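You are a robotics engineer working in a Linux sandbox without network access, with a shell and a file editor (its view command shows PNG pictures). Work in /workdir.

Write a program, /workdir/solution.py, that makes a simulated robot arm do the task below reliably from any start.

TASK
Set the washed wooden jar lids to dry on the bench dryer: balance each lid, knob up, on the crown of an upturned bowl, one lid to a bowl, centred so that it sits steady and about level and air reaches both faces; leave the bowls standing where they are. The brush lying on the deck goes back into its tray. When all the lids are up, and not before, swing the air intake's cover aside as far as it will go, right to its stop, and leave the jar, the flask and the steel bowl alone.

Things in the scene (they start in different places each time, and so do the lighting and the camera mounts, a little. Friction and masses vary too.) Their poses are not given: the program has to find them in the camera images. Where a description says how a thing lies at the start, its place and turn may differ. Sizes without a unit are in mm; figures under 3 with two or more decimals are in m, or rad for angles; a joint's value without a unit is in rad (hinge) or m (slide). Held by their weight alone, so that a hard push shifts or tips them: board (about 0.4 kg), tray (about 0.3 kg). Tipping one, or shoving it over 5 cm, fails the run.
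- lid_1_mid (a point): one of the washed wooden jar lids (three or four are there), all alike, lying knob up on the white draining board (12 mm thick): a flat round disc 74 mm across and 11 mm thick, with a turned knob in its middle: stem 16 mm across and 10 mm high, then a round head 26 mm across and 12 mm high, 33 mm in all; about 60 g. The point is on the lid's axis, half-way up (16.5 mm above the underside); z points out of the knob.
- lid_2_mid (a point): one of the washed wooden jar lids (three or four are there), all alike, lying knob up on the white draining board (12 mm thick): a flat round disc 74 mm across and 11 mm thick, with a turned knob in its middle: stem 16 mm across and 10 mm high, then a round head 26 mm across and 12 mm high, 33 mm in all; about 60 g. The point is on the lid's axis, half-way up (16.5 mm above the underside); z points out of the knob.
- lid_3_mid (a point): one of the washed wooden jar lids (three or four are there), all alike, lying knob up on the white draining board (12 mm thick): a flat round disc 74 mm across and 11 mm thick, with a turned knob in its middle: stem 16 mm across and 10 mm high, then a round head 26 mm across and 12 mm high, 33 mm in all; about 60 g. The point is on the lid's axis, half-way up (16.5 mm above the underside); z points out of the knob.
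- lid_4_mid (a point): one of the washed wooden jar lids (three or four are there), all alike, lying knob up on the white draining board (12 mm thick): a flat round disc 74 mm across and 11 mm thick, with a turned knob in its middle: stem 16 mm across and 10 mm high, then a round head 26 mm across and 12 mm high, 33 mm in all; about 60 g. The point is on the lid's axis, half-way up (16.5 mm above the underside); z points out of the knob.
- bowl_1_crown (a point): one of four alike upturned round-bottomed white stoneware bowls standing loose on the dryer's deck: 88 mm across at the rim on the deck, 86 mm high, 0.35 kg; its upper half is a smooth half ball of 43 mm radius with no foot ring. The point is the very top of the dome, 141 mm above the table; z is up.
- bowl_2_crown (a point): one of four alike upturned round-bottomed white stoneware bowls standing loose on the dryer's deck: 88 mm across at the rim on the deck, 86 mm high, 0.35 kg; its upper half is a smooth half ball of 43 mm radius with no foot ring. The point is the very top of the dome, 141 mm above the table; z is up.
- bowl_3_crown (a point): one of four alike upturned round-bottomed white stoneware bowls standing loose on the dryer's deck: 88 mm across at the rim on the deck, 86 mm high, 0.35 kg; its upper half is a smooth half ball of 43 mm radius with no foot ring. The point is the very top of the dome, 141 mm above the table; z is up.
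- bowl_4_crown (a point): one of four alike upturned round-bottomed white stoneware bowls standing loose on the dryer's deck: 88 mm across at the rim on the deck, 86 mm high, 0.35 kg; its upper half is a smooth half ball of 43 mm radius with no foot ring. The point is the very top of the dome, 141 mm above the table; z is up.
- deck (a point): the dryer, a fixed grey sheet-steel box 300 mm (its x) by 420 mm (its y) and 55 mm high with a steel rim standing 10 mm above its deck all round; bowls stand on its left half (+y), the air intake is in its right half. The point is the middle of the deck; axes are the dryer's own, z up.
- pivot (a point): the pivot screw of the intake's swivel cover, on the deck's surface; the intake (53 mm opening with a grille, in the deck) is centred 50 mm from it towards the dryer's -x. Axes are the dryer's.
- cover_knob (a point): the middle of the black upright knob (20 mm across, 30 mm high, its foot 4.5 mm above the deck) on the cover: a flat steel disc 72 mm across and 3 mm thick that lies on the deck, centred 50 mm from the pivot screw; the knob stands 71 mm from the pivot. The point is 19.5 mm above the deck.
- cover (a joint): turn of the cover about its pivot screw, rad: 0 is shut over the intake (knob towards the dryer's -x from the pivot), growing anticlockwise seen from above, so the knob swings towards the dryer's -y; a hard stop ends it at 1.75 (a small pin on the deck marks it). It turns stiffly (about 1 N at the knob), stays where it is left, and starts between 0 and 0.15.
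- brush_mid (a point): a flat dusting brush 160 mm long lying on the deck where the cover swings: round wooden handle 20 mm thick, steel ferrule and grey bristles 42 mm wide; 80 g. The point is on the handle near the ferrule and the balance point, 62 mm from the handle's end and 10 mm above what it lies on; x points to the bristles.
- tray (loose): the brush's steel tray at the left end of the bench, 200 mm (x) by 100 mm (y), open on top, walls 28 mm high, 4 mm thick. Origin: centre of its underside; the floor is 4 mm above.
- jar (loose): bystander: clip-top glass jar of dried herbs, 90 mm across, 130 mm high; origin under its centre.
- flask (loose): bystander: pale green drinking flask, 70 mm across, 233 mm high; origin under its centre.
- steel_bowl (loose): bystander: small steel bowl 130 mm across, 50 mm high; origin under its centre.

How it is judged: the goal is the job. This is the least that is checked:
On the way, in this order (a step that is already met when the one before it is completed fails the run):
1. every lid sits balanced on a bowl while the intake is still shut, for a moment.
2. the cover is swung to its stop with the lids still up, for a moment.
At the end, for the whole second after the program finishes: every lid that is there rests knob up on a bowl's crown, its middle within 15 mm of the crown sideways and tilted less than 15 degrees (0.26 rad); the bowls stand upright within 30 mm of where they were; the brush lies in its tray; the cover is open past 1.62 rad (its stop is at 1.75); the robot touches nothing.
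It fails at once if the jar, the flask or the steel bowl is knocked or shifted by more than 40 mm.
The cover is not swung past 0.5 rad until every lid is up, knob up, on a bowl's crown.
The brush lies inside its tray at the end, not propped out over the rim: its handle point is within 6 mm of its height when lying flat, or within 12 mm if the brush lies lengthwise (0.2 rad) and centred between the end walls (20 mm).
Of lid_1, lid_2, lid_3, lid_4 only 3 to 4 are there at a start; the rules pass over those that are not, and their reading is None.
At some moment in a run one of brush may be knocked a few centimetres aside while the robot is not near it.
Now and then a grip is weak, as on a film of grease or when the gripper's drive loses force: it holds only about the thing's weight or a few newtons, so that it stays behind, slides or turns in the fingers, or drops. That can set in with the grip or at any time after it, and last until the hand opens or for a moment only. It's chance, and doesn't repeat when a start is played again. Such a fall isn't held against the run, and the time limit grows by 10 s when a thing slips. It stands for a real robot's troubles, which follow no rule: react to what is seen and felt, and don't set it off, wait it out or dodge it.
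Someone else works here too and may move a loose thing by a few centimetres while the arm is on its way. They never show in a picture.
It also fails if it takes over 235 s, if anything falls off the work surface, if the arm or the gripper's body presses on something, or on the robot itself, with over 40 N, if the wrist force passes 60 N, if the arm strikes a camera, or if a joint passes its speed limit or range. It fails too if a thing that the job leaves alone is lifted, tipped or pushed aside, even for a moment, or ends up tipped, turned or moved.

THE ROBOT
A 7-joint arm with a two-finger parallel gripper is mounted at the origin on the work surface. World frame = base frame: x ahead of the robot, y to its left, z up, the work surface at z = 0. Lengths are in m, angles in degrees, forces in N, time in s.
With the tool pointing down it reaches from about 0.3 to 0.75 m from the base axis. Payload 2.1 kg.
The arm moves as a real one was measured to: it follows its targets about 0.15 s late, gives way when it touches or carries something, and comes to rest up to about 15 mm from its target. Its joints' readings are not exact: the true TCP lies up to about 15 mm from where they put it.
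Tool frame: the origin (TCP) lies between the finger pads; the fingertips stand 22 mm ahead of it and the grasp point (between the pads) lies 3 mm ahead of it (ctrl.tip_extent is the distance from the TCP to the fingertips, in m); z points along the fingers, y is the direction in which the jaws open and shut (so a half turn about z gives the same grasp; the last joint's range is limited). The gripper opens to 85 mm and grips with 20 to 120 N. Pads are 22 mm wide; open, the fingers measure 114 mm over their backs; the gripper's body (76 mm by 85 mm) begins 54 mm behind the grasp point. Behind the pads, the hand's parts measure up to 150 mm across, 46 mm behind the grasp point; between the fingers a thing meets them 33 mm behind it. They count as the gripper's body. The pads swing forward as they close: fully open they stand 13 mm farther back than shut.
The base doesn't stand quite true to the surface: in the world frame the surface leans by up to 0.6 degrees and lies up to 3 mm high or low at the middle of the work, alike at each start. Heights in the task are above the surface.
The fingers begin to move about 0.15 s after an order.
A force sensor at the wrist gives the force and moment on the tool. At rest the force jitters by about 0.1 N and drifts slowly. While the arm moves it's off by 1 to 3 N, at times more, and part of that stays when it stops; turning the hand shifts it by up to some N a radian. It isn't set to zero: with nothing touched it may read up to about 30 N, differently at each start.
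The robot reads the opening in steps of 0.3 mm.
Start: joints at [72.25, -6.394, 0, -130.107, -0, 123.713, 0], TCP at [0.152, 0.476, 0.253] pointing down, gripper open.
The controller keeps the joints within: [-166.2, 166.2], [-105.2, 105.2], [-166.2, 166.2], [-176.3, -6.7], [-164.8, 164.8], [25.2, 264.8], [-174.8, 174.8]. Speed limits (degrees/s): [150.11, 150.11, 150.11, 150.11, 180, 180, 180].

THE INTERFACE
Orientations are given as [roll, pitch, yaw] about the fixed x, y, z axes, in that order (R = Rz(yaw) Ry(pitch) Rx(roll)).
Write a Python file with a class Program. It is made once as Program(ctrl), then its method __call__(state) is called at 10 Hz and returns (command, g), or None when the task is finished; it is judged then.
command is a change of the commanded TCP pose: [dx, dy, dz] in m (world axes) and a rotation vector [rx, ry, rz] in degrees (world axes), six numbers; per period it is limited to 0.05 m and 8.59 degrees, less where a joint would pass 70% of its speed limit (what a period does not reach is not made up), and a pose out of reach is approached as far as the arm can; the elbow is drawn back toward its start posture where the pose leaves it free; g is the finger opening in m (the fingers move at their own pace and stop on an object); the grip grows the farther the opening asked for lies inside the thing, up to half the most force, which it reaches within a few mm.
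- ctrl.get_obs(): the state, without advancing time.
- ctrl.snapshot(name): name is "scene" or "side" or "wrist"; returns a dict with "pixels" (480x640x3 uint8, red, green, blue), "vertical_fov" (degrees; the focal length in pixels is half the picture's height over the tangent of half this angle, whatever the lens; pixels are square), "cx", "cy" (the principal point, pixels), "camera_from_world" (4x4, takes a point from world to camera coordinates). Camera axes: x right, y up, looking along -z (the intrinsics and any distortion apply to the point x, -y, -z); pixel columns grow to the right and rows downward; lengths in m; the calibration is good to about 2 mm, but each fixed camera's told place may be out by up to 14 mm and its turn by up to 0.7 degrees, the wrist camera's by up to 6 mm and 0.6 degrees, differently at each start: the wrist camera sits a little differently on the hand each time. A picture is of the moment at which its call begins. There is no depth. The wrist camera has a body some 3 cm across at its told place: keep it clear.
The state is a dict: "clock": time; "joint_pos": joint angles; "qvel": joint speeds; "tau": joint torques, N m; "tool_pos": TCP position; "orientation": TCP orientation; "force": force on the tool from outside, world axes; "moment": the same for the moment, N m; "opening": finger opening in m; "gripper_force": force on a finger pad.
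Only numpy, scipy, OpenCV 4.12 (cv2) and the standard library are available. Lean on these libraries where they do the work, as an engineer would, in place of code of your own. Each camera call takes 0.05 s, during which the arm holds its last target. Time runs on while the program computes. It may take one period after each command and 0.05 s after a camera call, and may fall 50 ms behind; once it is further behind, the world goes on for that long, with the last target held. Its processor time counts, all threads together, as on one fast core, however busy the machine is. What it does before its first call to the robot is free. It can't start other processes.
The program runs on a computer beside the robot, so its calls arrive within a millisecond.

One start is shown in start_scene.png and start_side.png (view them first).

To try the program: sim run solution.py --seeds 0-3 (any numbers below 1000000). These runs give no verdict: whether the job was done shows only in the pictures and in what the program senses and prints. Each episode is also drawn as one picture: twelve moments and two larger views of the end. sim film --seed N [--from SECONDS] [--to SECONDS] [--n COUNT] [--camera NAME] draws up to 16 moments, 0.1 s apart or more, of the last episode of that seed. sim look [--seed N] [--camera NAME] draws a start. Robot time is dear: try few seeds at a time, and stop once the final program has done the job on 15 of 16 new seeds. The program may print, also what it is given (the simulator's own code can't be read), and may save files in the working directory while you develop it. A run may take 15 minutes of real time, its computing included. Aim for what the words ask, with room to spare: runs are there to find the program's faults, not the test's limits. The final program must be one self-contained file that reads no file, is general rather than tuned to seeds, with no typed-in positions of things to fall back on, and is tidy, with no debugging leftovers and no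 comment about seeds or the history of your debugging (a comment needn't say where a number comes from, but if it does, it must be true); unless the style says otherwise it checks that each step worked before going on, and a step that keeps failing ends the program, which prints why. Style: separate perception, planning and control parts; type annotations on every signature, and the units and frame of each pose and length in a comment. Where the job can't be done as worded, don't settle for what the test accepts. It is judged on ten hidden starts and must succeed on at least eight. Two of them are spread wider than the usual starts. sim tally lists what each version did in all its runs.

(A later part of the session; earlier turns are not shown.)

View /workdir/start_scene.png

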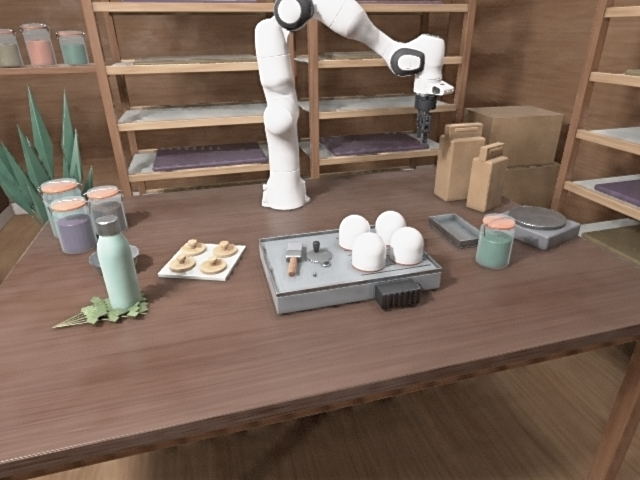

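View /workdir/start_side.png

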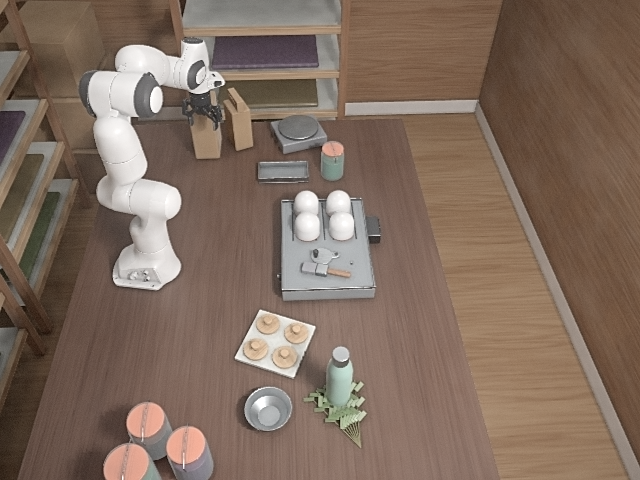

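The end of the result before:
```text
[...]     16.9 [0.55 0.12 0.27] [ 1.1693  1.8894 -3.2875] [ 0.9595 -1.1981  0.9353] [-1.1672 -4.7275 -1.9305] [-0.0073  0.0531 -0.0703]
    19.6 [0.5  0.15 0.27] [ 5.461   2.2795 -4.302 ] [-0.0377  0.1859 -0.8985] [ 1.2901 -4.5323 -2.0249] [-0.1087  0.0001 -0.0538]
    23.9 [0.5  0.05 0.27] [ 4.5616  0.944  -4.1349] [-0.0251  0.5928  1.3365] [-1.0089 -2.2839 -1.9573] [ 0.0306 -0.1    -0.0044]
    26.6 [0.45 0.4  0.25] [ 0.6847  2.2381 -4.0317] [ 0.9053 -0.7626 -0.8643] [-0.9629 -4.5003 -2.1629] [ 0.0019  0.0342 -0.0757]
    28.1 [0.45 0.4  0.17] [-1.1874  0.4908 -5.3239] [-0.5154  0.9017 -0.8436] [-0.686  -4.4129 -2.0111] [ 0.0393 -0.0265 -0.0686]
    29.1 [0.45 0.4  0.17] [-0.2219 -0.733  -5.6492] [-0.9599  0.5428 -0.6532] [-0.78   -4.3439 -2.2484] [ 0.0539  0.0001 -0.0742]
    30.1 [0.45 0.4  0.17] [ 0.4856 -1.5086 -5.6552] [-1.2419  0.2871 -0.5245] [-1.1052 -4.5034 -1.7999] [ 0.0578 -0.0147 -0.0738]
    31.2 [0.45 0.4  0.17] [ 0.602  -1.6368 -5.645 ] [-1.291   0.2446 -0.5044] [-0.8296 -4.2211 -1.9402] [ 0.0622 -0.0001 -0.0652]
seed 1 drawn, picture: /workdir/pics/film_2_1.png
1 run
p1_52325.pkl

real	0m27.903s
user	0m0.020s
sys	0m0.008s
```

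```bash
cd /workdir; cat > u.py <<'E'
import cv2,numpy as np,pickle
np.set_printoptions(precision=4,suppress=True,linewidth=200)
def mont(I,fn,c=3):
    I=list(I)
    while len(I)%c: I.append(np.zeros_like(I[0]))
    cv2.imwrite(fn,np.vstack([np.hstack(I[i:i+c]) for i in range(0,len(I),c)])[...,::-1])
E
python3 -c "
from u import *
log,p=pickle.load(open('d/p1_52325.pkl','rb'))
I=[x[2]['pixels'] for x in p[3:]]
mont(I[:9],'m.png');mont(I[9:],'m2.png')
for st,c in log[72:104]+log[-120::2]: print(round(st['clock'],2),c*1e3,st['tool_pos']*1e3,st['orientation'])
"
```

View /workdir/m.png

View /workdir/m2.png

```text
7.5 [ 500.     -330.      330.3125] [ 498.5479 -329.1904  354.6791] [-179.9823    0.3328   -0.4241]
7.6 [ 500.     -330.      299.8828] [ 497.6176 -328.8049  344.1222] [-179.7322    0.7915   -0.4436]
7.7 [ 500. -330.  265.] [ 497.4114 -329.3587  318.2234] [-179.6818    1.2327   -0.488 ]
7.8 [ 500.     -330.      230.1172] [ 496.9958 -330.0937  281.1612] [-179.7955    1.7607   -0.516 ]
7.9 [ 500.     -330.      199.6875] [ 496.3975 -330.1961  241.556 ] [-179.9396    2.1502   -0.5549]
8.0 [ 500.     -330.      178.1641] [ 495.875  -329.8962  206.3393] [179.9678   2.2748  -0.5553]
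8.1 [ 500. -330.  170.] [ 495.6014 -329.9991  179.7121] [179.8728   2.2335  -0.5462]
8.2 [ 500. -330.  170.] [ 496.0385 -330.7423  164.7701] [179.7629   2.122   -0.5515]
8.3 [ 500. -330.  170.] [ 497.1561 -331.4974  161.8095] [179.6997   1.9048  -0.5608]
8.4 [ 500. -330.  170.] [ 497.9907 -331.7857  163.5314] [179.6988   1.6181  -0.5817]
8.5 [ 500. -330.  170.] [ 498.5339 -331.7458  165.0496] [179.753    1.4095  -0.5933]
8.6 [ 500. -330.  170.] [ 498.8261 -331.4938  165.4167] [179.8474   1.3059  -0.5936]
8.7 [ 500. -330.  170.] [ 498.9712 -331.1522  165.1812] [179.9604   1.2596  -0.5899]
8.8 [ 500. -330.  170.] [ 499.0944 -330.8574  164.9644] [-179.9329    1.2153   -0.5893]
8.9 [ 500. -330.  170.] [ 499.1959 -330.6037  164.7686] [-179.8317    1.1721   -0.5917]
9.05 [ 500.     -330.      175.9259] [ 499.3236 -330.3125  164.5693] [-179.7011    1.1102   -0.5996]
9.15 [ 500.     -330.      190.7407] [ 499.883  -330.3574  166.215 ] [-179.7089    0.9259   -0.5997]
9.25 [ 500. -330.  210.] [ 502.964  -331.6227  174.145 ] [179.9903   0.1549  -0.5835]
9.35 [ 500.     -330.      229.2593] [ 506.9681 -333.1189  190.5648] [179.6597  -0.8276  -0.5334]
9.45 [ 500.     -330.      244.0741] [ 508.1684 -333.1453  212.6391] [179.6385  -1.2747  -0.3883]
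9.55 [ 500. -330.  250.] [ 507.3961 -332.3692  234.0424] [179.7061  -1.5072  -0.2439]
9.65 [ 500. -330.  250.] [ 505.6642 -331.239   247.5668] [179.7965  -1.5951  -0.1523]
9.75 [ 500. -330.  250.] [ 504.4036 -330.4716  250.5381] [179.8892  -1.511   -0.1009]
9.85 [ 500. -330.  250.] [ 504.0625 -330.1604  248.916 ] [179.9771  -1.33    -0.0447]
9.95 [ 500. -330.  250.] [ 503.9515 -329.9643  247.5138] [-179.9634   -1.209     0.0041]
10.05 [ 500. -330.  250.] [ 503.8993 -329.9465  247.174 ] [-179.9475   -1.1795    0.0374]
10.15 [ 500. -330.  250.] [ 503.8544 -329.9947  247.1223] [-179.9406   -1.1774    0.0597]
10.25 [ 500. -330.  250.] [ 503.8237 -330.0221  247.0735] [-179.9328   -1.1762    0.0825]
10.35 [ 500. -330.  250.] [ 503.8205 -330.0094  247.0243] [-179.9257   -1.1748    0.1094]
10.5 [ 501.1645 -324.1773  250.    ] [ 503.8625 -329.9266  246.9714] [-179.9137   -1.1758    0.1494]
10.6 [ 504.3576 -308.2119  250.    ] [ 505.1087 -327.9689  246.9144] [-179.8681   -1.1956    0.3626]
10.7 [ 509.1285 -284.3576  250.    ] [ 509.5808 -319.4892  246.1865] [-179.6396   -1.1582    0.7662]
31.35 [450.7 400.  170. ] [450.6086 398.3605 164.3545] [178.7065   0.2372  -0.5066]
31.55 [452.1 400.  170. ] [451.2085 397.9447 164.3922] [178.7261   0.2053  -0.5103]
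31.75 [453.5 400.  170. ] [452.1845 397.2859 164.5691] [178.7593   0.1695  -0.5173]
31.95 [454.9 400.  170. ] [453.2567 397.0817 165.2052] [178.8145   0.1067  -0.5172]
32.15 [456.3 400.  170. ] [454.3436 396.7801 165.7975] [178.8649   0.0481  -0.5193]
32.35 [457.7 400.  170. ] [455.4246 396.4737 166.3842] [178.9155  -0.0095  -0.5207]
32.55 [459.1 400.  170. ] [456.492  396.1883 166.9815] [178.9668  -0.0676  -0.5217]
32.75 [460.5 400.  170. ] [457.5694 395.8882 167.5802] [179.0183  -0.1261  -0.5237]
32.95 [461.9 400.  170. ] [458.6365 395.5946 168.1761] [179.0696  -0.184   -0.5258]
33.15 [463.3 400.  170. ] [459.782  395.3979 168.6389] [179.1177  -0.2389  -0.5259]
33.35 [463.3 400.  170. ] [461.2093 395.4784 168.5466] [179.1504  -0.2744  -0.5252]
33.55 [461.9 400.  170. ] [461.1351 395.9314 168.2461] [179.1568  -0.2523  -0.4924]
33.75 [460.5 400.  170. ] [460.2938 396.9048 168.2446] [179.1684  -0.2415  -0.3893]
33.95 [459.1 400.  170. ] [459.7559 397.5262 168.2454] [179.1766  -0.2343  -0.3266]
34.15 [457.7 400.  170. ] [459.1503 398.2272 168.2455] [179.1864  -0.2259  -0.2565]
34.35 [456.3 400.  170. ] [458.5294 398.9376 168.241 ] [179.1947  -0.2177  -0.1833]
34.55 [454.9 400.  170. ] [457.9229 399.6317 168.2415] [179.2033  -0.2101  -0.1121]
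34.75 [453.5 400.  170. ] [457.0091 400.0755 167.8524] [179.1789  -0.1631  -0.0404]
34.95 [452.1 400.  170. ] [455.8943 400.3311 167.1929] [179.1301  -0.0901   0.0325]
35.15 [450.7 400.  170. ] [454.8379 400.6452 166.6231] [179.0894  -0.0251   0.1053]
35.35 [450.  400.7 170. ] [453.7728 400.9582 166.0459] [179.0483   0.0405   0.1789]
35.55 [450.  402.1 170. ] [453.035  401.6466 165.9523] [179.05     0.059    0.2572]
35.75 [450.  403.5 170. ] [452.3345 402.4342 165.9532] [179.0608   0.0684   0.3397]
35.95 [450.  404.9 170. ] [451.6574 403.195  165.9531] [179.0707   0.0771   0.4196]
36.15 [450.  406.3 170. ] [450.9741 403.9579 165.9533] [179.081    0.0862   0.4997]
36.35 [450.  407.7 170. ] [450.2892 404.7204 165.954 ] [179.0911   0.0952   0.58  ]
36.55 [450.  409.1 170. ] [449.6075 405.473  165.9493] [179.1008   0.1046   0.6591]
36.75 [450.  410.5 170. ] [449.0113 406.299  166.0575] [179.12     0.1024   0.7386]
36.95 [450.  411.9 170. ] [448.7683 407.4539 166.6389] [179.1811   0.0537   0.818 ]
37.15 [450.  413.3 170. ] [448.4941 408.5768 167.1785] [179.2383   0.009    0.8966]
37.35 [450.  413.3 170. ] [448.2186 409.6757 167.707 ] [179.2939  -0.0351   0.9744]
37.55 [450.  411.9 170. ] [448.5971 409.3777 167.7784] [179.285   -0.0558   0.9334]
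37.75 [450.  410.5 170. ] [449.4419 408.4447 167.7688] [179.2588  -0.0777   0.8236]
37.95 [450.  409.1 170. ] [450.0258 407.7972 167.7621] [179.2413  -0.0922   0.7463]
38.15 [450.  407.7 170. ] [450.6867 407.0695 167.7624] [179.2211  -0.1101   0.6612]
38.35 [450.  406.3 170. ] [451.3285 406.357  167.7575] [179.2013  -0.1272   0.5776]
38.55 [450.  404.9 170. ] [451.9678 405.6443 167.7551] [179.1813  -0.1443   0.4946]
38.75 [450.  403.5 170. ] [452.5224 404.8515 167.6361] [179.1511  -0.1503   0.4117]
38.95 [450.  402.1 170. ] [452.7372 403.757  167.0774] [179.0828  -0.1124   0.3282]
39.15 [450.  400.7 170. ] [452.9701 402.6906 166.5531] [179.0171  -0.0777   0.2458]
39.35 [450.  400.  170.7] [453.2128 401.6394 166.0485] [178.9532  -0.0449   0.1637]
39.55 [450.  400.  172.1] [453.3658 401.397  166.0155] [178.944   -0.0465   0.1393]
39.75 [450.  400.  173.5] [453.5283 401.5366 166.7947] [178.9925  -0.1019   0.1389]
39.95 [450.  400.  174.9] [453.8633 401.8297 168.4306] [179.0936  -0.2187   0.1391]
40.15 [450.  400.  176.3] [454.1314 402.0699 169.7525] [179.1759  -0.3131   0.1388]
40.35 [450.  400.  177.7] [454.3872 402.2891 171.0154] [179.254   -0.403    0.1381]
40.55 [450.  400.  179.1] [454.66   402.5267 172.3685] [179.338   -0.4995   0.1371]
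40.75 [450.  400.  180.5] [454.9211 402.7556 173.6933] [179.42    -0.5938   0.1366]
40.95 [450.  400.  181.9] [455.1795 402.9815 175.0123] [179.5014  -0.6874   0.1358]
41.15 [450.  400.  183.3] [455.4358 403.2074 176.3348] [179.5831  -0.7814   0.1349]
41.35 [450.  400.  183.3] [455.6944 403.426  177.6501] [179.6646  -0.875    0.1332]
41.55 [450.  400.  181.9] [455.7465 403.4758 177.9276] [179.6818  -0.8948   0.1337]
41.75 [450.  400.  180.5] [455.4724 403.2337 177.5583] [179.6498  -0.859    0.134 ]
41.95 [450.  400.  179.1] [454.732  402.579  176.5608] [179.5634  -0.7615   0.1354]
42.15 [450.  400.  177.7] [454.0809 401.9984 175.6855] [179.4873  -0.6763   0.1371]
42.35 [450.  400.  176.3] [453.4227 401.4143 174.8067] [179.4108  -0.5901   0.1382]
42.55 [450.  400.  174.9] [452.7674 400.8297 173.9307] [179.3344  -0.5045   0.1392]
42.75 [450.  400.  173.5] [452.1103 400.2489 173.061 ] [179.2586  -0.419    0.1404]
42.95 [450.  400.  172.1] [451.4693 399.6805 172.1798] [179.1828  -0.3336   0.141 ]
43.15 [450.  400.  170.7] [451.0256 399.2871 170.9719] [179.0981  -0.2372   0.1416]
```

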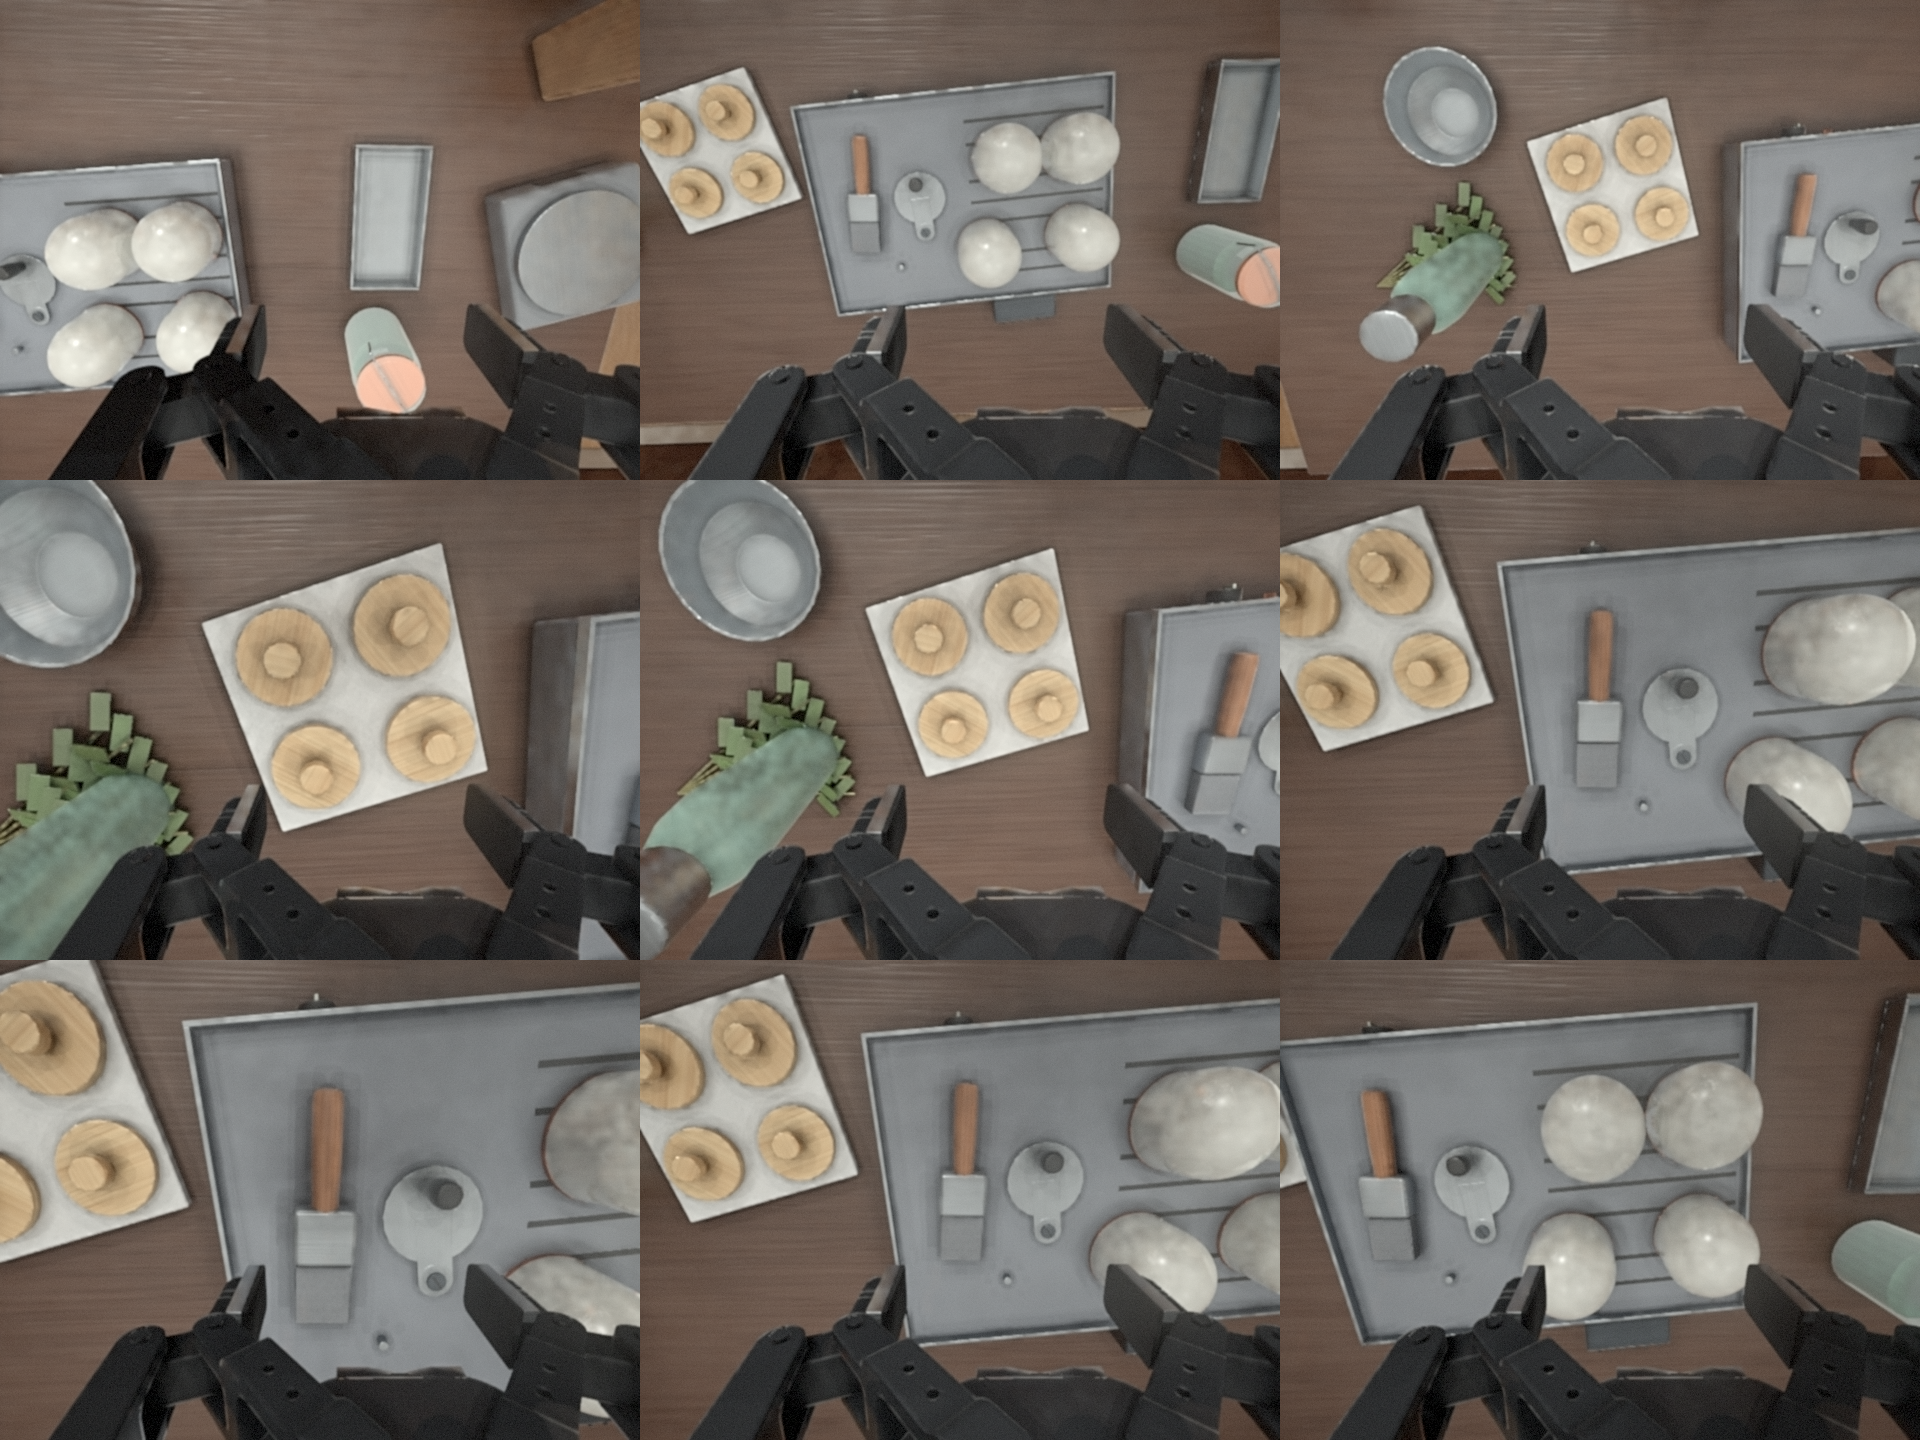

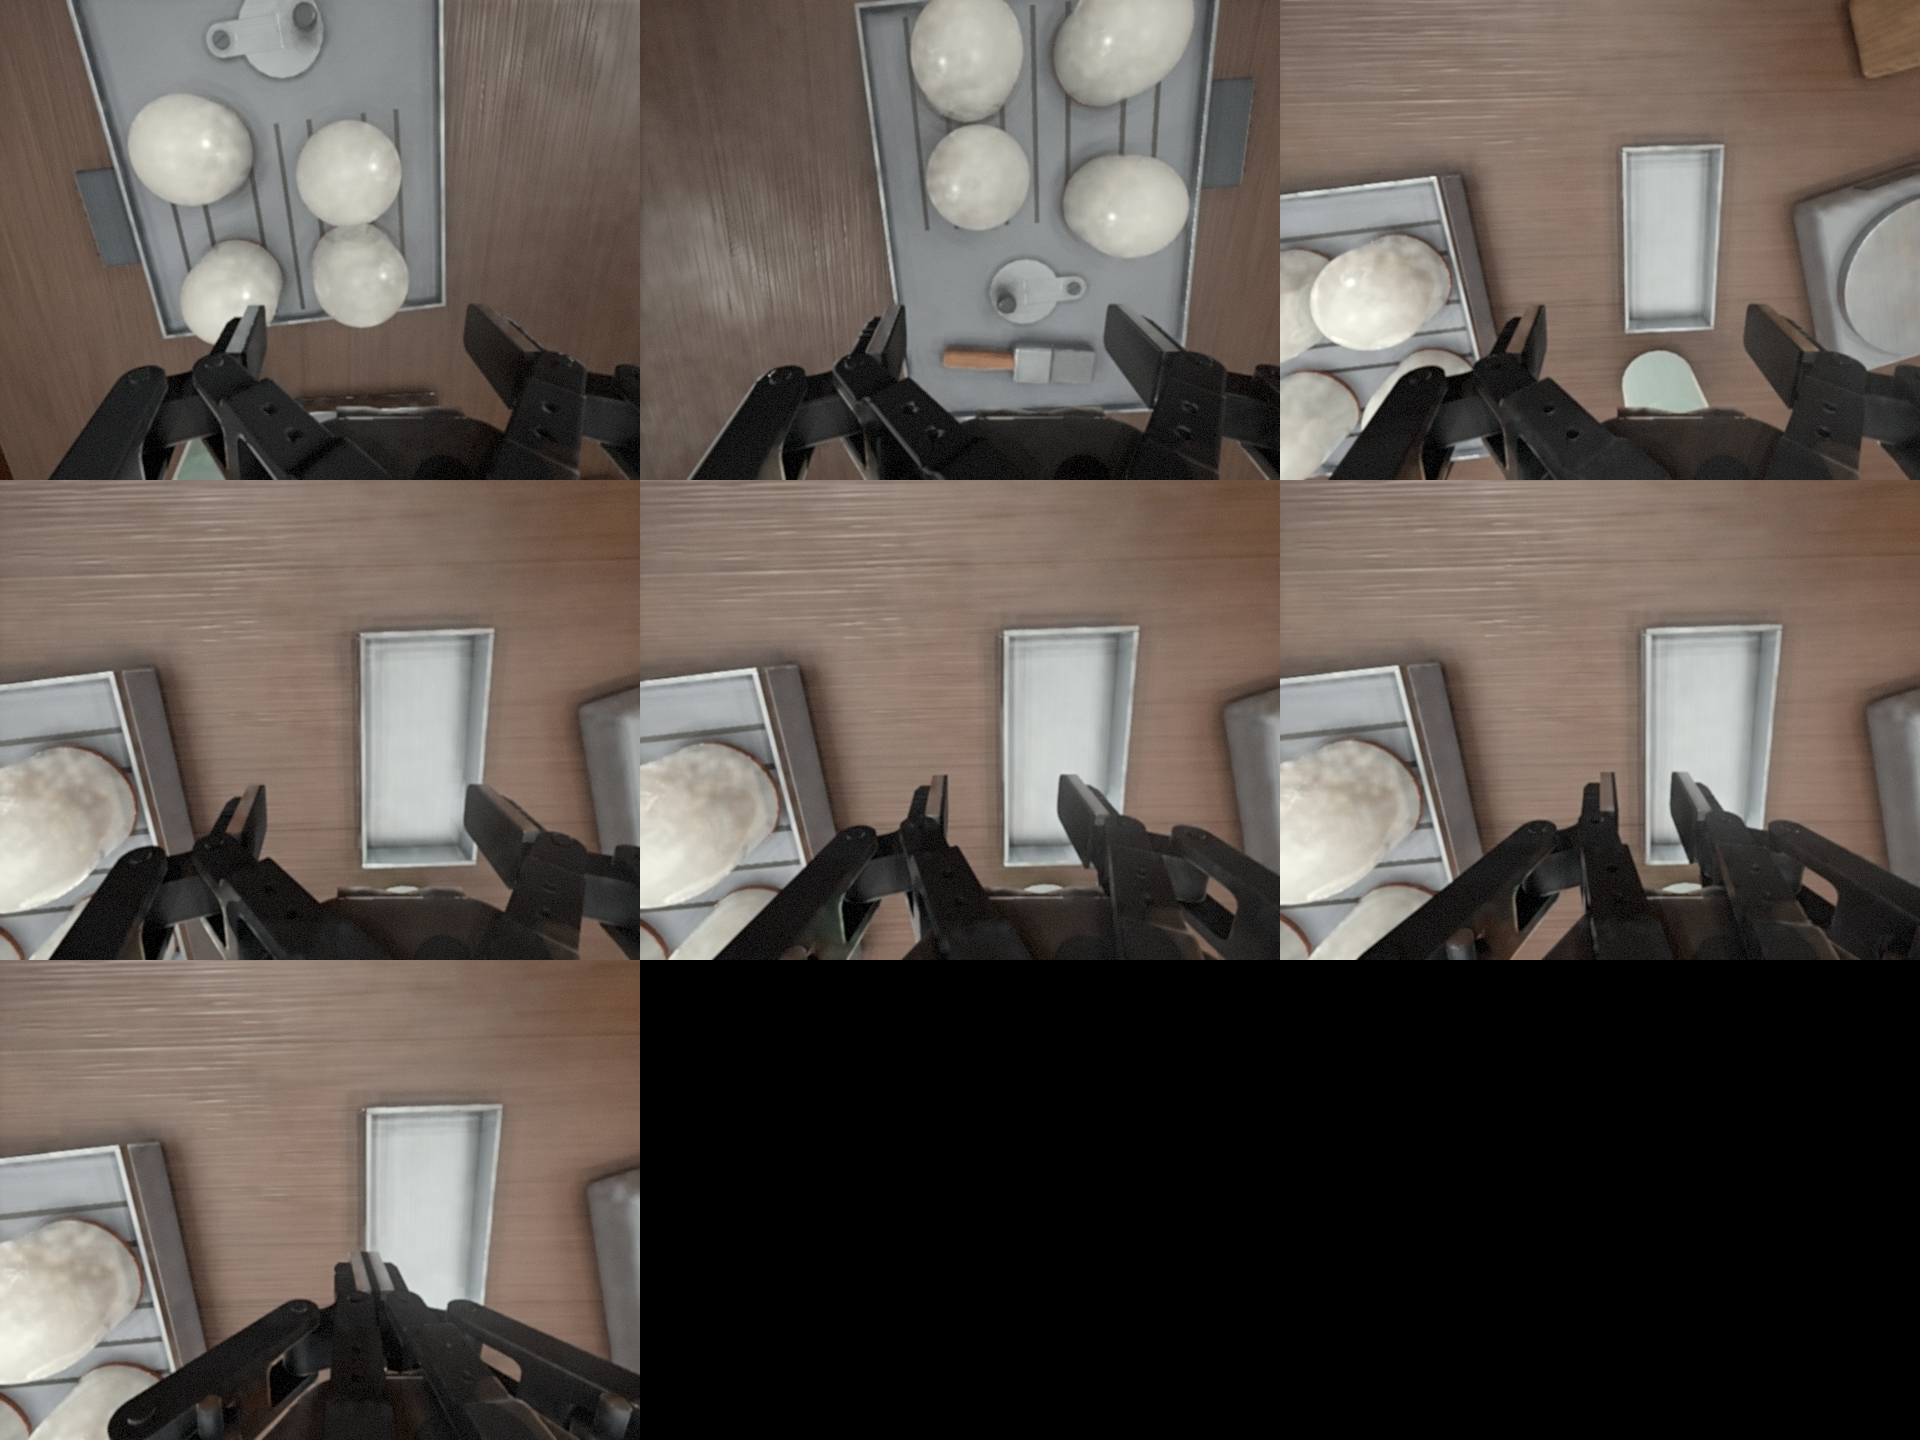

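```bash
cd /workdir; cat > a1.py <<'E'
from u import *
from scipy.spatial.transform import Rotation as R
from scipy.optimize import least_squares
from scipy.ndimage import map_coordinates
log,p=pickle.load(open('d/p1_52325.pkl','rb'))
class V:
    def __init__(s,x):
        n,st,d=x; s.im=d['pixels']; s.f=240/np.tan(np.radians(d['vertical_fov'])/2); s.c=np.array([d['cx'],d['cy']])
        W=np.linalg.inv(d['camera_from_world']); s.R=W[:3,:3]*[1,-1,-1]; s.o=W[:3,3]
        s.tR=R.from_euler('xyz',st['orientation'],degrees=True).as_matrix(); s.tp=st['tool_pos']
    def proj(s,P):
        q=(P-s.o)@s.R; return q[...,:2]/q[...,2:]*s.f+s.c
    def pl(s,u,z):
        d=s.R@np.r_[(np.array(u)-s.c)/s.f,1]; return s.o+d*(z-s.o[2])/d[2]
vs=[V(x) for x in p[3:]]
for v in vs[::3]: print(v.tR.T@(v.o-v.tp), R.from_matrix(v.tR.T@v.R).as_rotvec(degrees=True))
A=np.linspace(0,2*np.pi,72,endpoint=False)
def sph(v,c):
    d=c-v.o;L=np.linalg.norm(d);d/=L;a=np.cross(d,[1,0,0]);a/=np.linalg.norm(a);b=np.cross(d,a)
    n=(np.cos(A)[:,None]*a+np.sin(A)[:,None]*b)*np.sqrt(1-(.043/L)**2)-d*.043/L
    return c+.043*n,n,n[:,2]>0
def lid(v,c):
    n=np.c_[np.cos(A),np.sin(A),0*A];P=c+.037*n
    P[:,2]+=.011*(((v.o-P)*n).sum(1)<0); return P,n,A>-1
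def fit(v,m,c,ch):
    for reach in (10,5,3):
        P,n,ok=m(v,c);u=v.proj(P);N=v.proj(P+n*1e-3)-u;N/=np.linalg.norm(N,axis=1)[:,None]
        t=np.arange(-reach,reach,.1);S=u[:,None]+t[None,:,None]*N[:,None]
        f=lambda S:map_coordinates(ch,[S[...,1],S[...,0]],order=3)
        g=f(S-N[:,None])-f(S+N[:,None]);e=u+t[g.argmax(1)][:,None]*N
        ok=ok&(u[:,1]<295)&(u.min(1)>5)&(u[:,0]<635)
        if ok.sum()<35: return None
        r=least_squares(lambda c:((v.proj(m(v,c)[0])-e)*N).sum(1)[ok],c,loss='cauchy',f_scale=.5,x_scale=1e-3);c=r.x
    return c*1e3,np.median(abs(r.fun)).round(2),ok.sum()
for u in [(312,168),(428,155),(430,288)]:
    c=vs[8].pl(u,.098);print()
    for i,v in enumerate(vs[:13]):
        r=fit(v,sph,c,v.im.astype(float)@[2,0,-1])
        if r: print(i,r)
for u in [(283,178),(402,145),(430,258)]:
    c=vs[3].pl(u,.018);print()
    for i,v in enumerate(vs[:13]):
        r=fit(v,lid,c,v.im.astype(float)@[0,1,-1])
        if r: print(i,r,fit(v,lid,c,v.im.astype(float)@[0,0,-1]))
v=vs[6]
for n,u,z in [('knob',(448,235),.0895),('piv',(436,321),.06),('disc',(433,254),.059),('pin',(383,383),.063),('hend',(328,129),.065),('hfer',(325,250),.07),('f',(297,251),.07),('f',(354,251),.07),('f2',(325,305),.07),('br',(323,363),.068)]: print(n,v.pl(u,z))
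for u in [(153,107),(474,72),(470,287),(197,315)]: print(vs[1].pl(u,.065))
z=lambda i,x,y:cv2.resize(vs[i].im[y:y+240,x:x+240],None,fx=3.5,fy=3.5,interpolation=cv2.INTER_CUBIC)
mont([z(6,270,160),z(3,230,80),z(8,240,80),z(12,300,145)],'m.png',2)
E
python3 a1.py
```

View /workdir/m.png

```text
[-0.0691  0.0222 -0.1205] [-12.4358  12.3321 -89.4115]
[-0.0691  0.0222 -0.1205] [-12.436   12.3321 -89.4116]
[-0.0691  0.0222 -0.1205] [-12.4358  12.332  -89.4114]
[-0.0691  0.0222 -0.1205] [-12.4359  12.3321 -89.4114]
[-0.0691  0.0222 -0.1205] [-12.4358  12.3315 -89.4115]
[-0.0691  0.0222 -0.1205] [-12.436   12.3318 -89.4119]

0 (array([510.4025,  97.6506, 109.7076]), np.float64(0.12), np.int64(39))
1 (array([501.0773,  88.7101,  98.9201]), np.float64(0.18), np.int64(53))
5 (array([494.9734,  93.7453,  97.0945]), np.float64(0.17), np.int64(39))
8 (array([501.7696,  95.1906, 101.1726]), np.float64(0.21), np.int64(72))
9 (array([504.0054, 102.8977, 102.4569]), np.float64(0.21), np.int64(72))
10 (array([493.1264,  96.9086, 100.5597]), np.float64(0.11), np.int64(72))

0 (array([499.9302, 189.5732, 105.1698]), np.float64(0.14), np.int64(40))
1 (array([490.3449, 181.7334,  98.046 ]), np.float64(0.09), np.int64(42))
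8 (array([490.0473, 188.693 ,  98.2178]), np.float64(0.17), np.int64(47))

1 (array([609.8868, 197.1498,  97.1926]), np.float64(0.11), np.int64(41))

1 (array([ 456.6314, -406.2398,    7.5945]), np.float64(0.32), np.int64(53)) (array([ 457.7013, -383.1778,   34.8626]), np.float64(0.39), np.int64(52))
2 (array([ 443.8398, -387.4756,    9.1435]), np.float64(0.2), np.int64(72)) (array([ 442.5083, -384.1369,   49.0146]), np.float64(0.28), np.int64(72))
3 (array([ 447.762 , -380.6872,   12.4055]), np.float64(0.26), np.int64(72)) (array([ 447.1465, -379.0817,   26.385 ]), np.float64(1.06), np.int64(72))
4 (array([ 446.4904, -383.4667,   11.5403]), np.float64(0.21), np.int64(72)) (array([ 445.4889, -381.3733,   33.9583]), np.float64(0.67), np.int64(72))
5 (array([ 454.7306, -393.6295,   12.9882]), np.float64(0.35), np.int64(40)) (array([ 456.186 , -372.71  ,   40.2222]), np.float64(0.42), np.int64(38))
7 (array([ 455.057 , -394.236 ,   12.3101]), np.float64(0.46), np.int64(42)) (array([ 456.3504, -376.1728,   35.3187]), np.float64(0.52), np.int64(41))

1 (array([ 434.4642, -315.0457,    1.5336]), np.float64(0.35), np.int64(72)) (array([ 437.5529, -292.0283,   37.0123]), np.float64(0.41), np.int64(72))
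2 (array([ 421.8462, -296.4442,    6.5562]), np.float64(0.31), np.int64(72)) (array([ 422.1145, -300.9465,   43.3511]), np.float64(0.28), np.int64(72))
3 (array([ 424.8717, -289.5562,    8.979 ]), np.float64(0.33), np.int64(72)) (array([ 425.3745, -294.8427,   25.5609]), np.float64(0.83), np.int64(72))
4 (array([ 423.8953, -292.6531,    7.7906]), np.float64(0.25), np.int64(72)) (array([ 424.3662, -297.6122,   30.8855]), np.float64(0.7), np.int64(72))
5 (array([ 431.2716, -302.6129,    7.2557]), np.float64(0.47), np.int64(72)) (array([ 433.6181, -293.2587,   24.2691]), np.float64(0.66), np.int64(72))
6 (array([ 432.4568, -298.3252,   12.0197]), np.float64(0.56), np.int64(52)) (array([ 413.2249, -331.1404,  -38.9197]), np.float64(1.65), np.int64(60))
7 (array([ 431.6837, -303.1362,    6.5177]), np.float64(0.5), np.int64(72)) (array([ 433.7187, -293.1102,   23.8841]), np.float64(0.37), np.int64(72))

1 (array([ 528.989 , -287.7074,    1.2749]), np.float64(0.33), np.int64(72)) (array([ 525.3024, -264.2557,   40.1383]), np.float64(0.35), np.int64(72))
2 (array([ 514.8198, -267.1252,    0.5963]), np.float64(0.29), np.int64(72)) (array([ 507.3669, -274.6292,   39.5109]), np.float64(0.4), np.int64(72))
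3 (array([ 518.1662, -258.9625,    4.9098]), np.float64(0.31), np.int64(59)) (array([ 513.9997, -263.3106,   16.7586]), np.float64(0.6), np.int64(58))
4 (array([ 516.7695, -262.6725,    3.5744]), np.float64(0.34), np.int64(72)) (array([ 512.3135, -267.7436,   22.9805]), np.float64(0.72), np.int64(72))
5 (array([ 524.9762, -272.4877,    9.9603]), np.float64(0.27), np.int64(72)) (array([ 522.6226, -263.5941,   29.0976]), np.float64(0.59), np.int64(72))
6 (array([ 526.1804, -269.368 ,   11.41  ]), np.float64(0.47), np.int64(72)) (array([ 523.9443, -262.4213,   22.5133]), np.float64(0.57), np.int64(72))
7 (array([ 525.4289, -272.6842,    9.0609]), np.float64(0.37), np.int64(72)) (array([ 522.7692, -263.8131,   28.2863]), np.float64(0.58), np.int64(72))
knob [ 0.5276 -0.0222  0.0895]
piv [ 0.6007 -0.0113  0.06  ]
disc [ 0.5487 -0.0186  0.059 ]
pin [ 0.6527 -0.0484  0.063 ]
hend [ 0.466  -0.0956  0.065 ]
hfer [ 0.5435 -0.0961  0.07  ]
f [ 0.5444 -0.1149  0.07  ]
f [ 0.544  -0.0765  0.07  ]
f2 [ 0.5837 -0.0953  0.07  ]
br [ 0.6317 -0.0957  0.068 ]
[ 0.4337 -0.1889  0.065 ]
[0.3977 0.2259 0.065 ]
[0.6958 0.256  0.065 ]
[ 0.7382 -0.1683  0.065 ]
```

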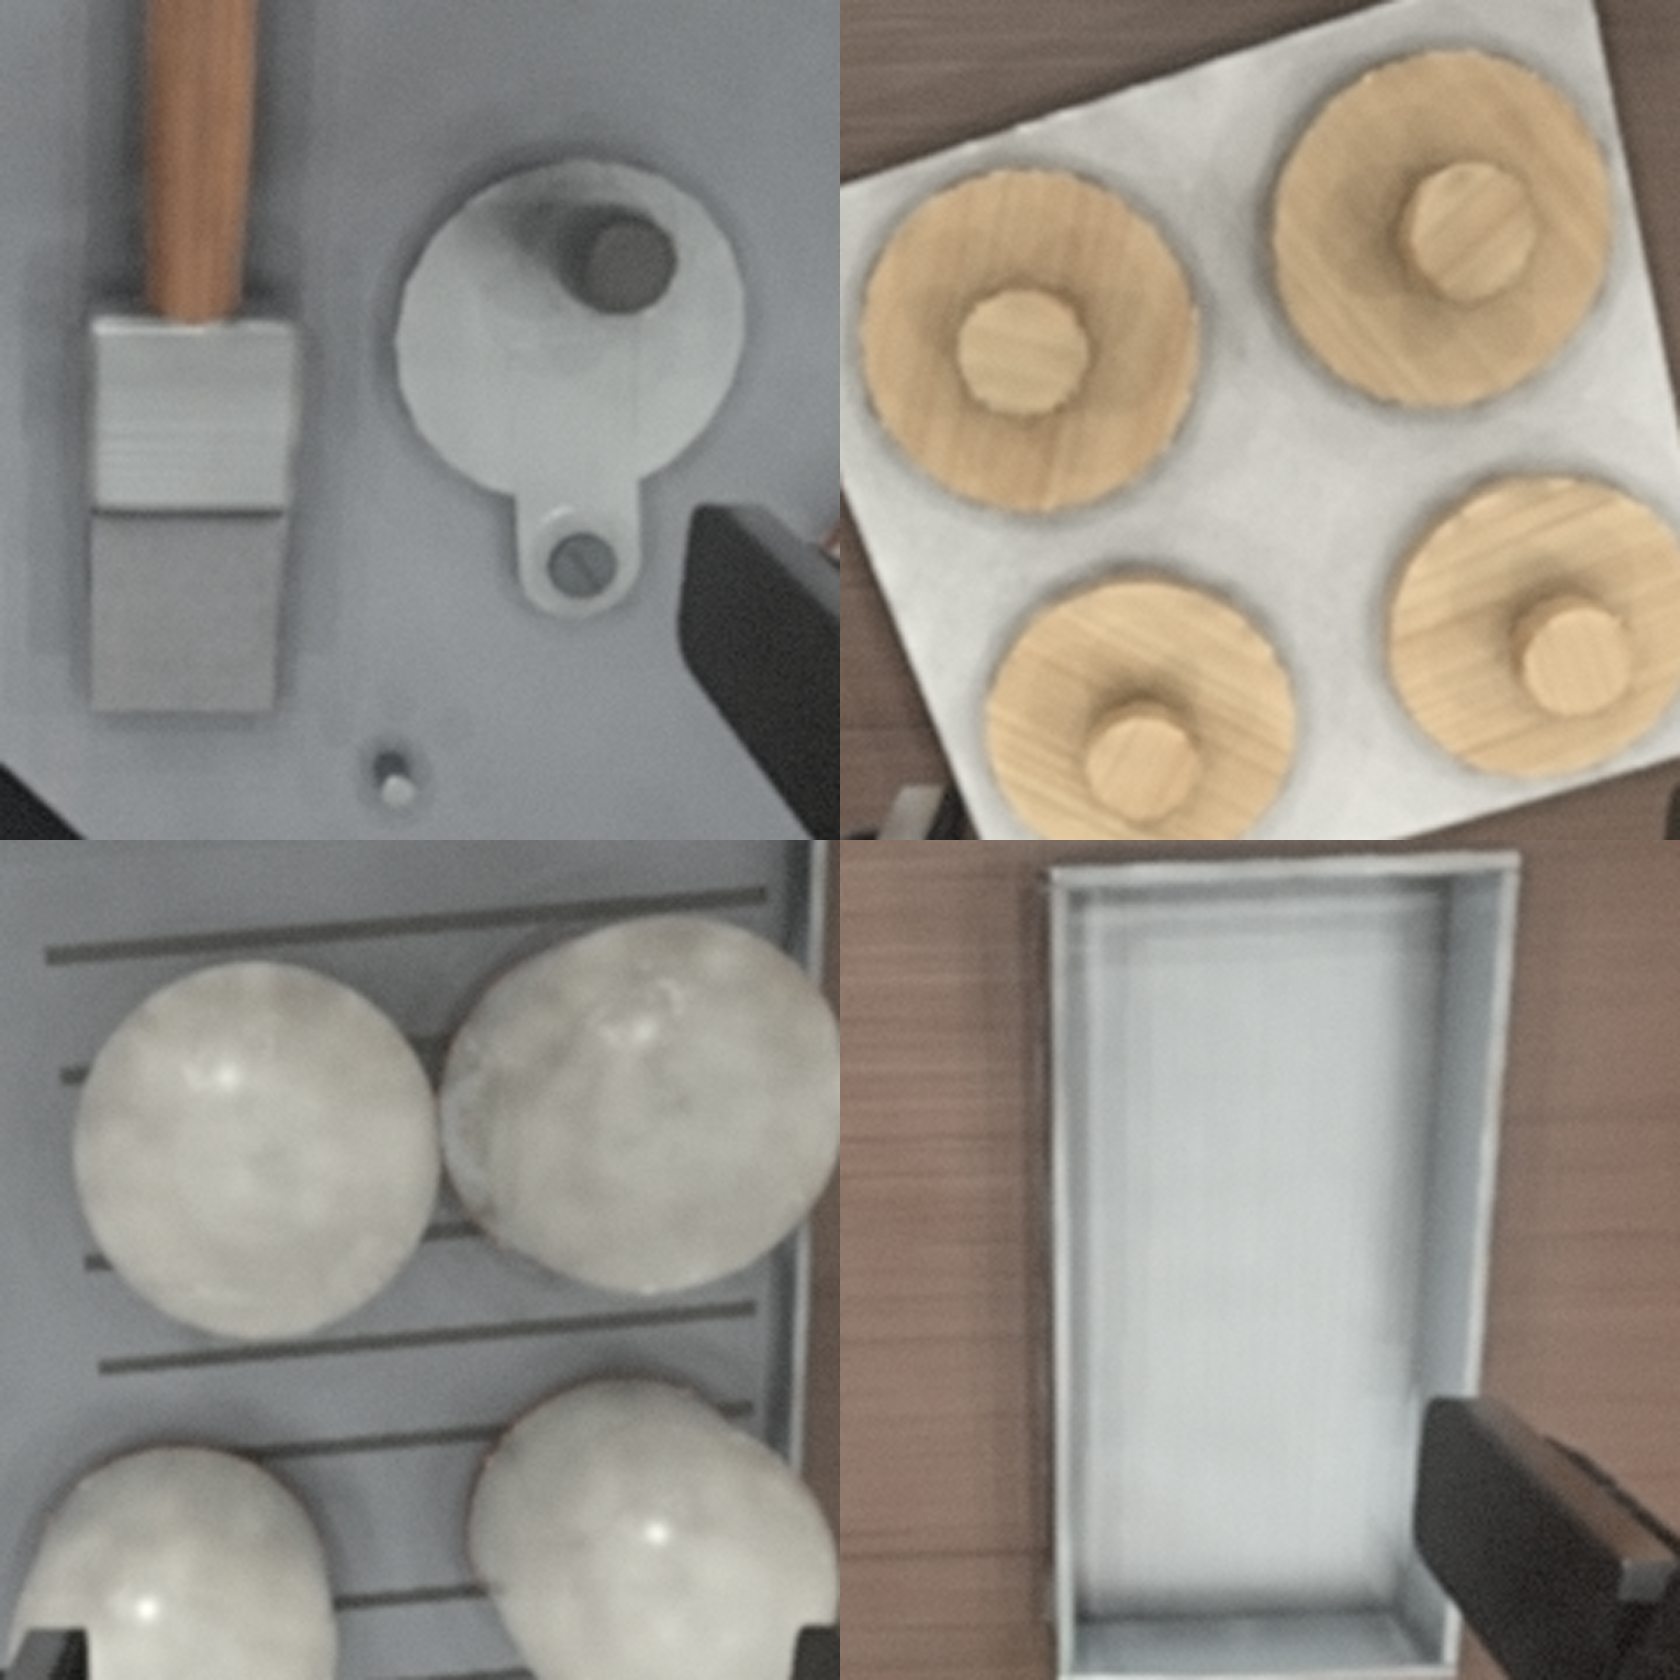

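```bash
cd /workdir; sed -n '1,/return c\*1e3/p' a1.py | grep -v "^for v in" > a2.py; cat >> a2.py <<'E'
DH=[(0,.333,0),(0,0,-90),(0,.316,90),(.0825,0,90),(-.0825,.384,-90),(0,0,90),(.088,.107,90)]
def fk(q):
    T=np.eye(4)
    for (a,d,al),t in zip(DH,q):
        M=np.eye(4);M[:3,:3]=R.from_euler('XZ',[al,t],degrees=True).as_matrix();M[:3,3]=[a,0,0]+d*M[:3,2];T=T@M
    return T
for v,x in zip(vs,p[3:]):
    v.q=x[1]['joint_pos'];v.tau=x[1]['tau'];T=np.eye(4);T[:3,:3]=v.R;T[:3,3]=v.o;v.C=np.linalg.inv(fk(v.q))@T
    print(np.linalg.inv(fk(v.q))@np.r_[v.tp,1],v.q)
obs=[];P0=[]
def fit2(v,m,c,ch):
    r=fit(v,m,c,ch)
    return r and fit(v,m,r[0]/1e3,ch)
for m,ch,vi,z,us in [(sph,[2,0,-1],8,.098,[(312,168),(428,155),(430,288),(290,310)]),(lid,[0,1,-1],3,.012,[(283,178),(402,145),(430,258),(316,286)])]:
  for u in us:
    c=vs[vi].pl(u,z);P0.append(c)
    for i,v in enumerate(vs[:13]):
        r=fit2(v,m,c,v.im.astype(float)@ch)
        if r and r[1]<.6: obs.append((i,len(P0)-1,v.proj(r[0]/1e3),np.linalg.norm(r[0]/1e3-v.o)))
P0=np.array(P0)
for sq,sf,sk in[(1e-6,1e-6,1e-6),(.7,1e-6,1e-6),(.7,.01,1e-6),(.7,.01,.05)]:
    sig=np.r_[[.003]*3,[.4]*3,[sq]*7,sf,sk,np.tile([.05,.05,.003],len(P0))]
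    def res(y,dep=False):
        x=y*sig;D=np.eye(4);D[:3,3]=x[:3];D[:3,:3]=R.from_rotvec(x[3:6],degrees=True).as_matrix();P=P0+x[15:].reshape(-1,3)
        Ts=[fk(v.q+x[6:13])@v.C@D for v in vs[:13]];o=[]
        for i,j,u,L in obs:
            q=(P[j]-Ts[i][:3,3])@Ts[i][:3,:3];n=q[:2]/q[2];o.append(n*(1+x[14]*n@n)*vs[i].f*(1+x[13])+vs[i].c-u)
            if dep: print(i,j,u.round(),o[-1].round(2),round((L-np.linalg.norm(q))*1e3,1))
        return np.r_[np.ravel(o)/.4,y]
    r=least_squares(res,0*sig,loss='soft_l1');x=r.x*sig
    print('rms',np.sqrt(np.mean(r.fun[:2*len(obs)]**2))*.4,x[:3]*1e3,x[3:6],x[6:13],x[13:15]);
    if sq>.1 and sf<1e-3: res(r.x,True); print(P0+x[15:].reshape(-1,3))
E
python3 a2.py
```

```text
[-0.     -0.      0.1514  1.    ] [  50.0349    4.4502  -10.1259 -102.015     0.0266  107.6342   38.4601]
[-0.     -0.      0.1514  1.    ] [  21.5178   -2.6005  -15.8167 -101.6146   -0.7946  100.4125    6.6109]
[ 0.     -0.      0.1514  1.    ] [-15.1492   6.9036 -19.3144 -98.9109   2.044  105.273  -34.4134]
[ 0.     -0.      0.1514  1.    ] [ -23.7212   17.0313  -10.1658 -113.7567    3.1955  129.4151  -34.9378]
[ 0.     -0.      0.1514  1.    ] [ -27.3398   10.384    -6.4612 -110.3818    2.2048  121.6175  -34.9377]
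[ 0.     -0.      0.1514  1.    ] [ -14.3047    4.237     5.9537 -118.1317    0.6015  121.5343   -9.5771]
[ 0.     -0.      0.1514  1.    ] [ -12.248    10.0582    3.9019 -123.5542    0.3331  132.575    -9.5773]
[-0.     -0.      0.1514  1.    ] [ -11.1379    3.1422    2.7863 -119.8394    0.3332  123.9602   -9.5769]
[-0.     -0.      0.1514  1.    ] [   3.5192    2.6736    8.8096 -117.5701    0.333   121.5814   11.2081]
[ 0.     -0.      0.1514  1.    ] [  11.5205   -2.382     5.1861 -123.4798    0.2729  120.9185  -72.5403]
[-0.      0.      0.1514  1.    ] [   3.5832   -5.5965    2.1248 -127.1045    0.2729  120.9189   94.2188]
[-0.     -0.      0.1514  1.    ] [  30.5072   10.7423   11.8138 -110.3166   -2.3998  121.9886   44.2125]
[-0.     -0.      0.1514  1.    ] [  35.0403   17.301     7.0105 -113.1944   -2.4007  129.3341   44.1373]
[-0.     -0.      0.1514  1.    ] [  36.891    17.2749    5.0848 -113.1946   -2.4007  129.3341   43.9537]
[-0.     -0.      0.1514  1.    ] [  38.1239   17.2491    3.8011 -113.1946   -2.4008  129.3382   43.8286]
[-0.     -0.      0.1514  1.    ] [  38.9483   17.2346    2.9339 -113.1946   -2.1524  129.3421   43.6431]
rms 1.8156437278752453 [-3.6079 -6.975   0.8997] [-0.4718  1.2409  2.4765] [ 0.  0.  0.  0.  0. -0.  0.] [-0. -0.]
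rms 1.7589817875642522 [ 2.6064 -2.2276  1.0561] [0.1406 0.2265 0.0904] [-0.1804  0.1236  0.3867 -0.2406  1.4941 -0.0846  0.2748] [-0.  0.]
0 0 [ 93. 252.] [-0.06 -0.21] -1.3
1 0 [367. 159.] [0.11 0.09] 1.3
5 0 [561. 171.] [ 0.01 -0.05] -0.6
8 0 [313. 170.] [-0.03  0.01] 0.5
9 0 [348. 175.] [-0.02  0.01] 0.2
10 0 [337. 178.] [0.12 0.02] 0.3
0 1 [174. 244.] [-0.05 -0.08] 1.2
1 1 [441. 149.] [ 0.05 -0.06] -1.1
8 1 [425. 157.] [-0.   0.1] 0.9
1 2 [444. 240.] [-0.  0.] 2.1
1 3 [349. 256.] [-0.11  0.03] 2.8
9 3 [189. 152.] [0.01 0.06] 1.3
10 3 [487. 207.] [-0.01  0.  ] 2.0
1 4 [ 29. 129.] [0.05 0.03] 27.0
2 4 [295. 163.] [0.02 0.08] 10.5
3 4 [285. 178.] [0.01 0.11] 6.9
4 4 [290. 157.] [-0.07 -0.14] 8.1
5 4 [ 21. 117.] [-0.6  -0.07] 17.9
7 4 [ 25. 109.] [ 0.65 -0.02] 17.0
1 5 [ 89. 113.] [-0.11 -0.08] 28.5
2 5 [362. 146.] [-0.02  0.01] 10.4
3 5 [399. 147.] [ 0.03 -0.14] 7.8
4 5 [379. 134.] [ 0.12 -0.23] 8.9
5 5 [114.  94.] [-0.33  0.09] 16.4
6 5 [53. 67.] [ 0.17 15.44] -39.3
7 5 [118.  86.] [-0.02 -0.26] 18.0
1 6 [119. 177.] [ 0.23 -0.09] 30.3
2 6 [380. 213.] [-0.12  0.13] 16.3
3 6 [427. 257.] [0.03 0.15] 12.5
4 6 [401. 222.] [-0.04  0.07] 13.5
5 6 [154. 191.] [0.01 0.03] 14.1
6 6 [111. 208.] [-0.03 -0.13] 12.6
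7 6 [159. 183.] [-0.01 -0.15] 15.0
1 7 [ 59. 192.] [-0.1   0.19] 28.7
2 7 [312. 229.] [0.09 0.17] 13.2
3 7 [316. 286.] [-0.05 -1.18] 3.8
4 7 [313. 243.] [0.07 0.13] 10.0
5 7 [ 62. 212.] [-0.03  0.09] 17.2
7 7 [ 68. 204.] [0.03 0.01] 17.8
[[ 0.4933  0.1092  0.0972]
 [ 0.483   0.2027  0.0971]
 [ 0.602   0.2162  0.098 ]
 [ 0.6213  0.0867  0.0985]
 [ 0.4461 -0.3657  0.0129]
 [ 0.4253 -0.2765  0.0125]
 [ 0.5157 -0.2497  0.0132]
 [ 0.5366 -0.3447  0.0135]]
rms 1.7505055351929313 [ 2.4385 -2.1312  1.6959] [0.1586 0.2494 0.1002] [-0.1724  0.1382  0.3314 -0.2246  1.4933 -0.0147  0.282 ] [-0.0033  0.    ]
rms 1.74595356006213 [ 2.4571 -2.0826  1.4957] [0.1593 0.246  0.1002] [-0.1721  0.1434  0.3294 -0.2324  1.4937 -0.0201  0.2852] [-0.0033  0.0012]
```

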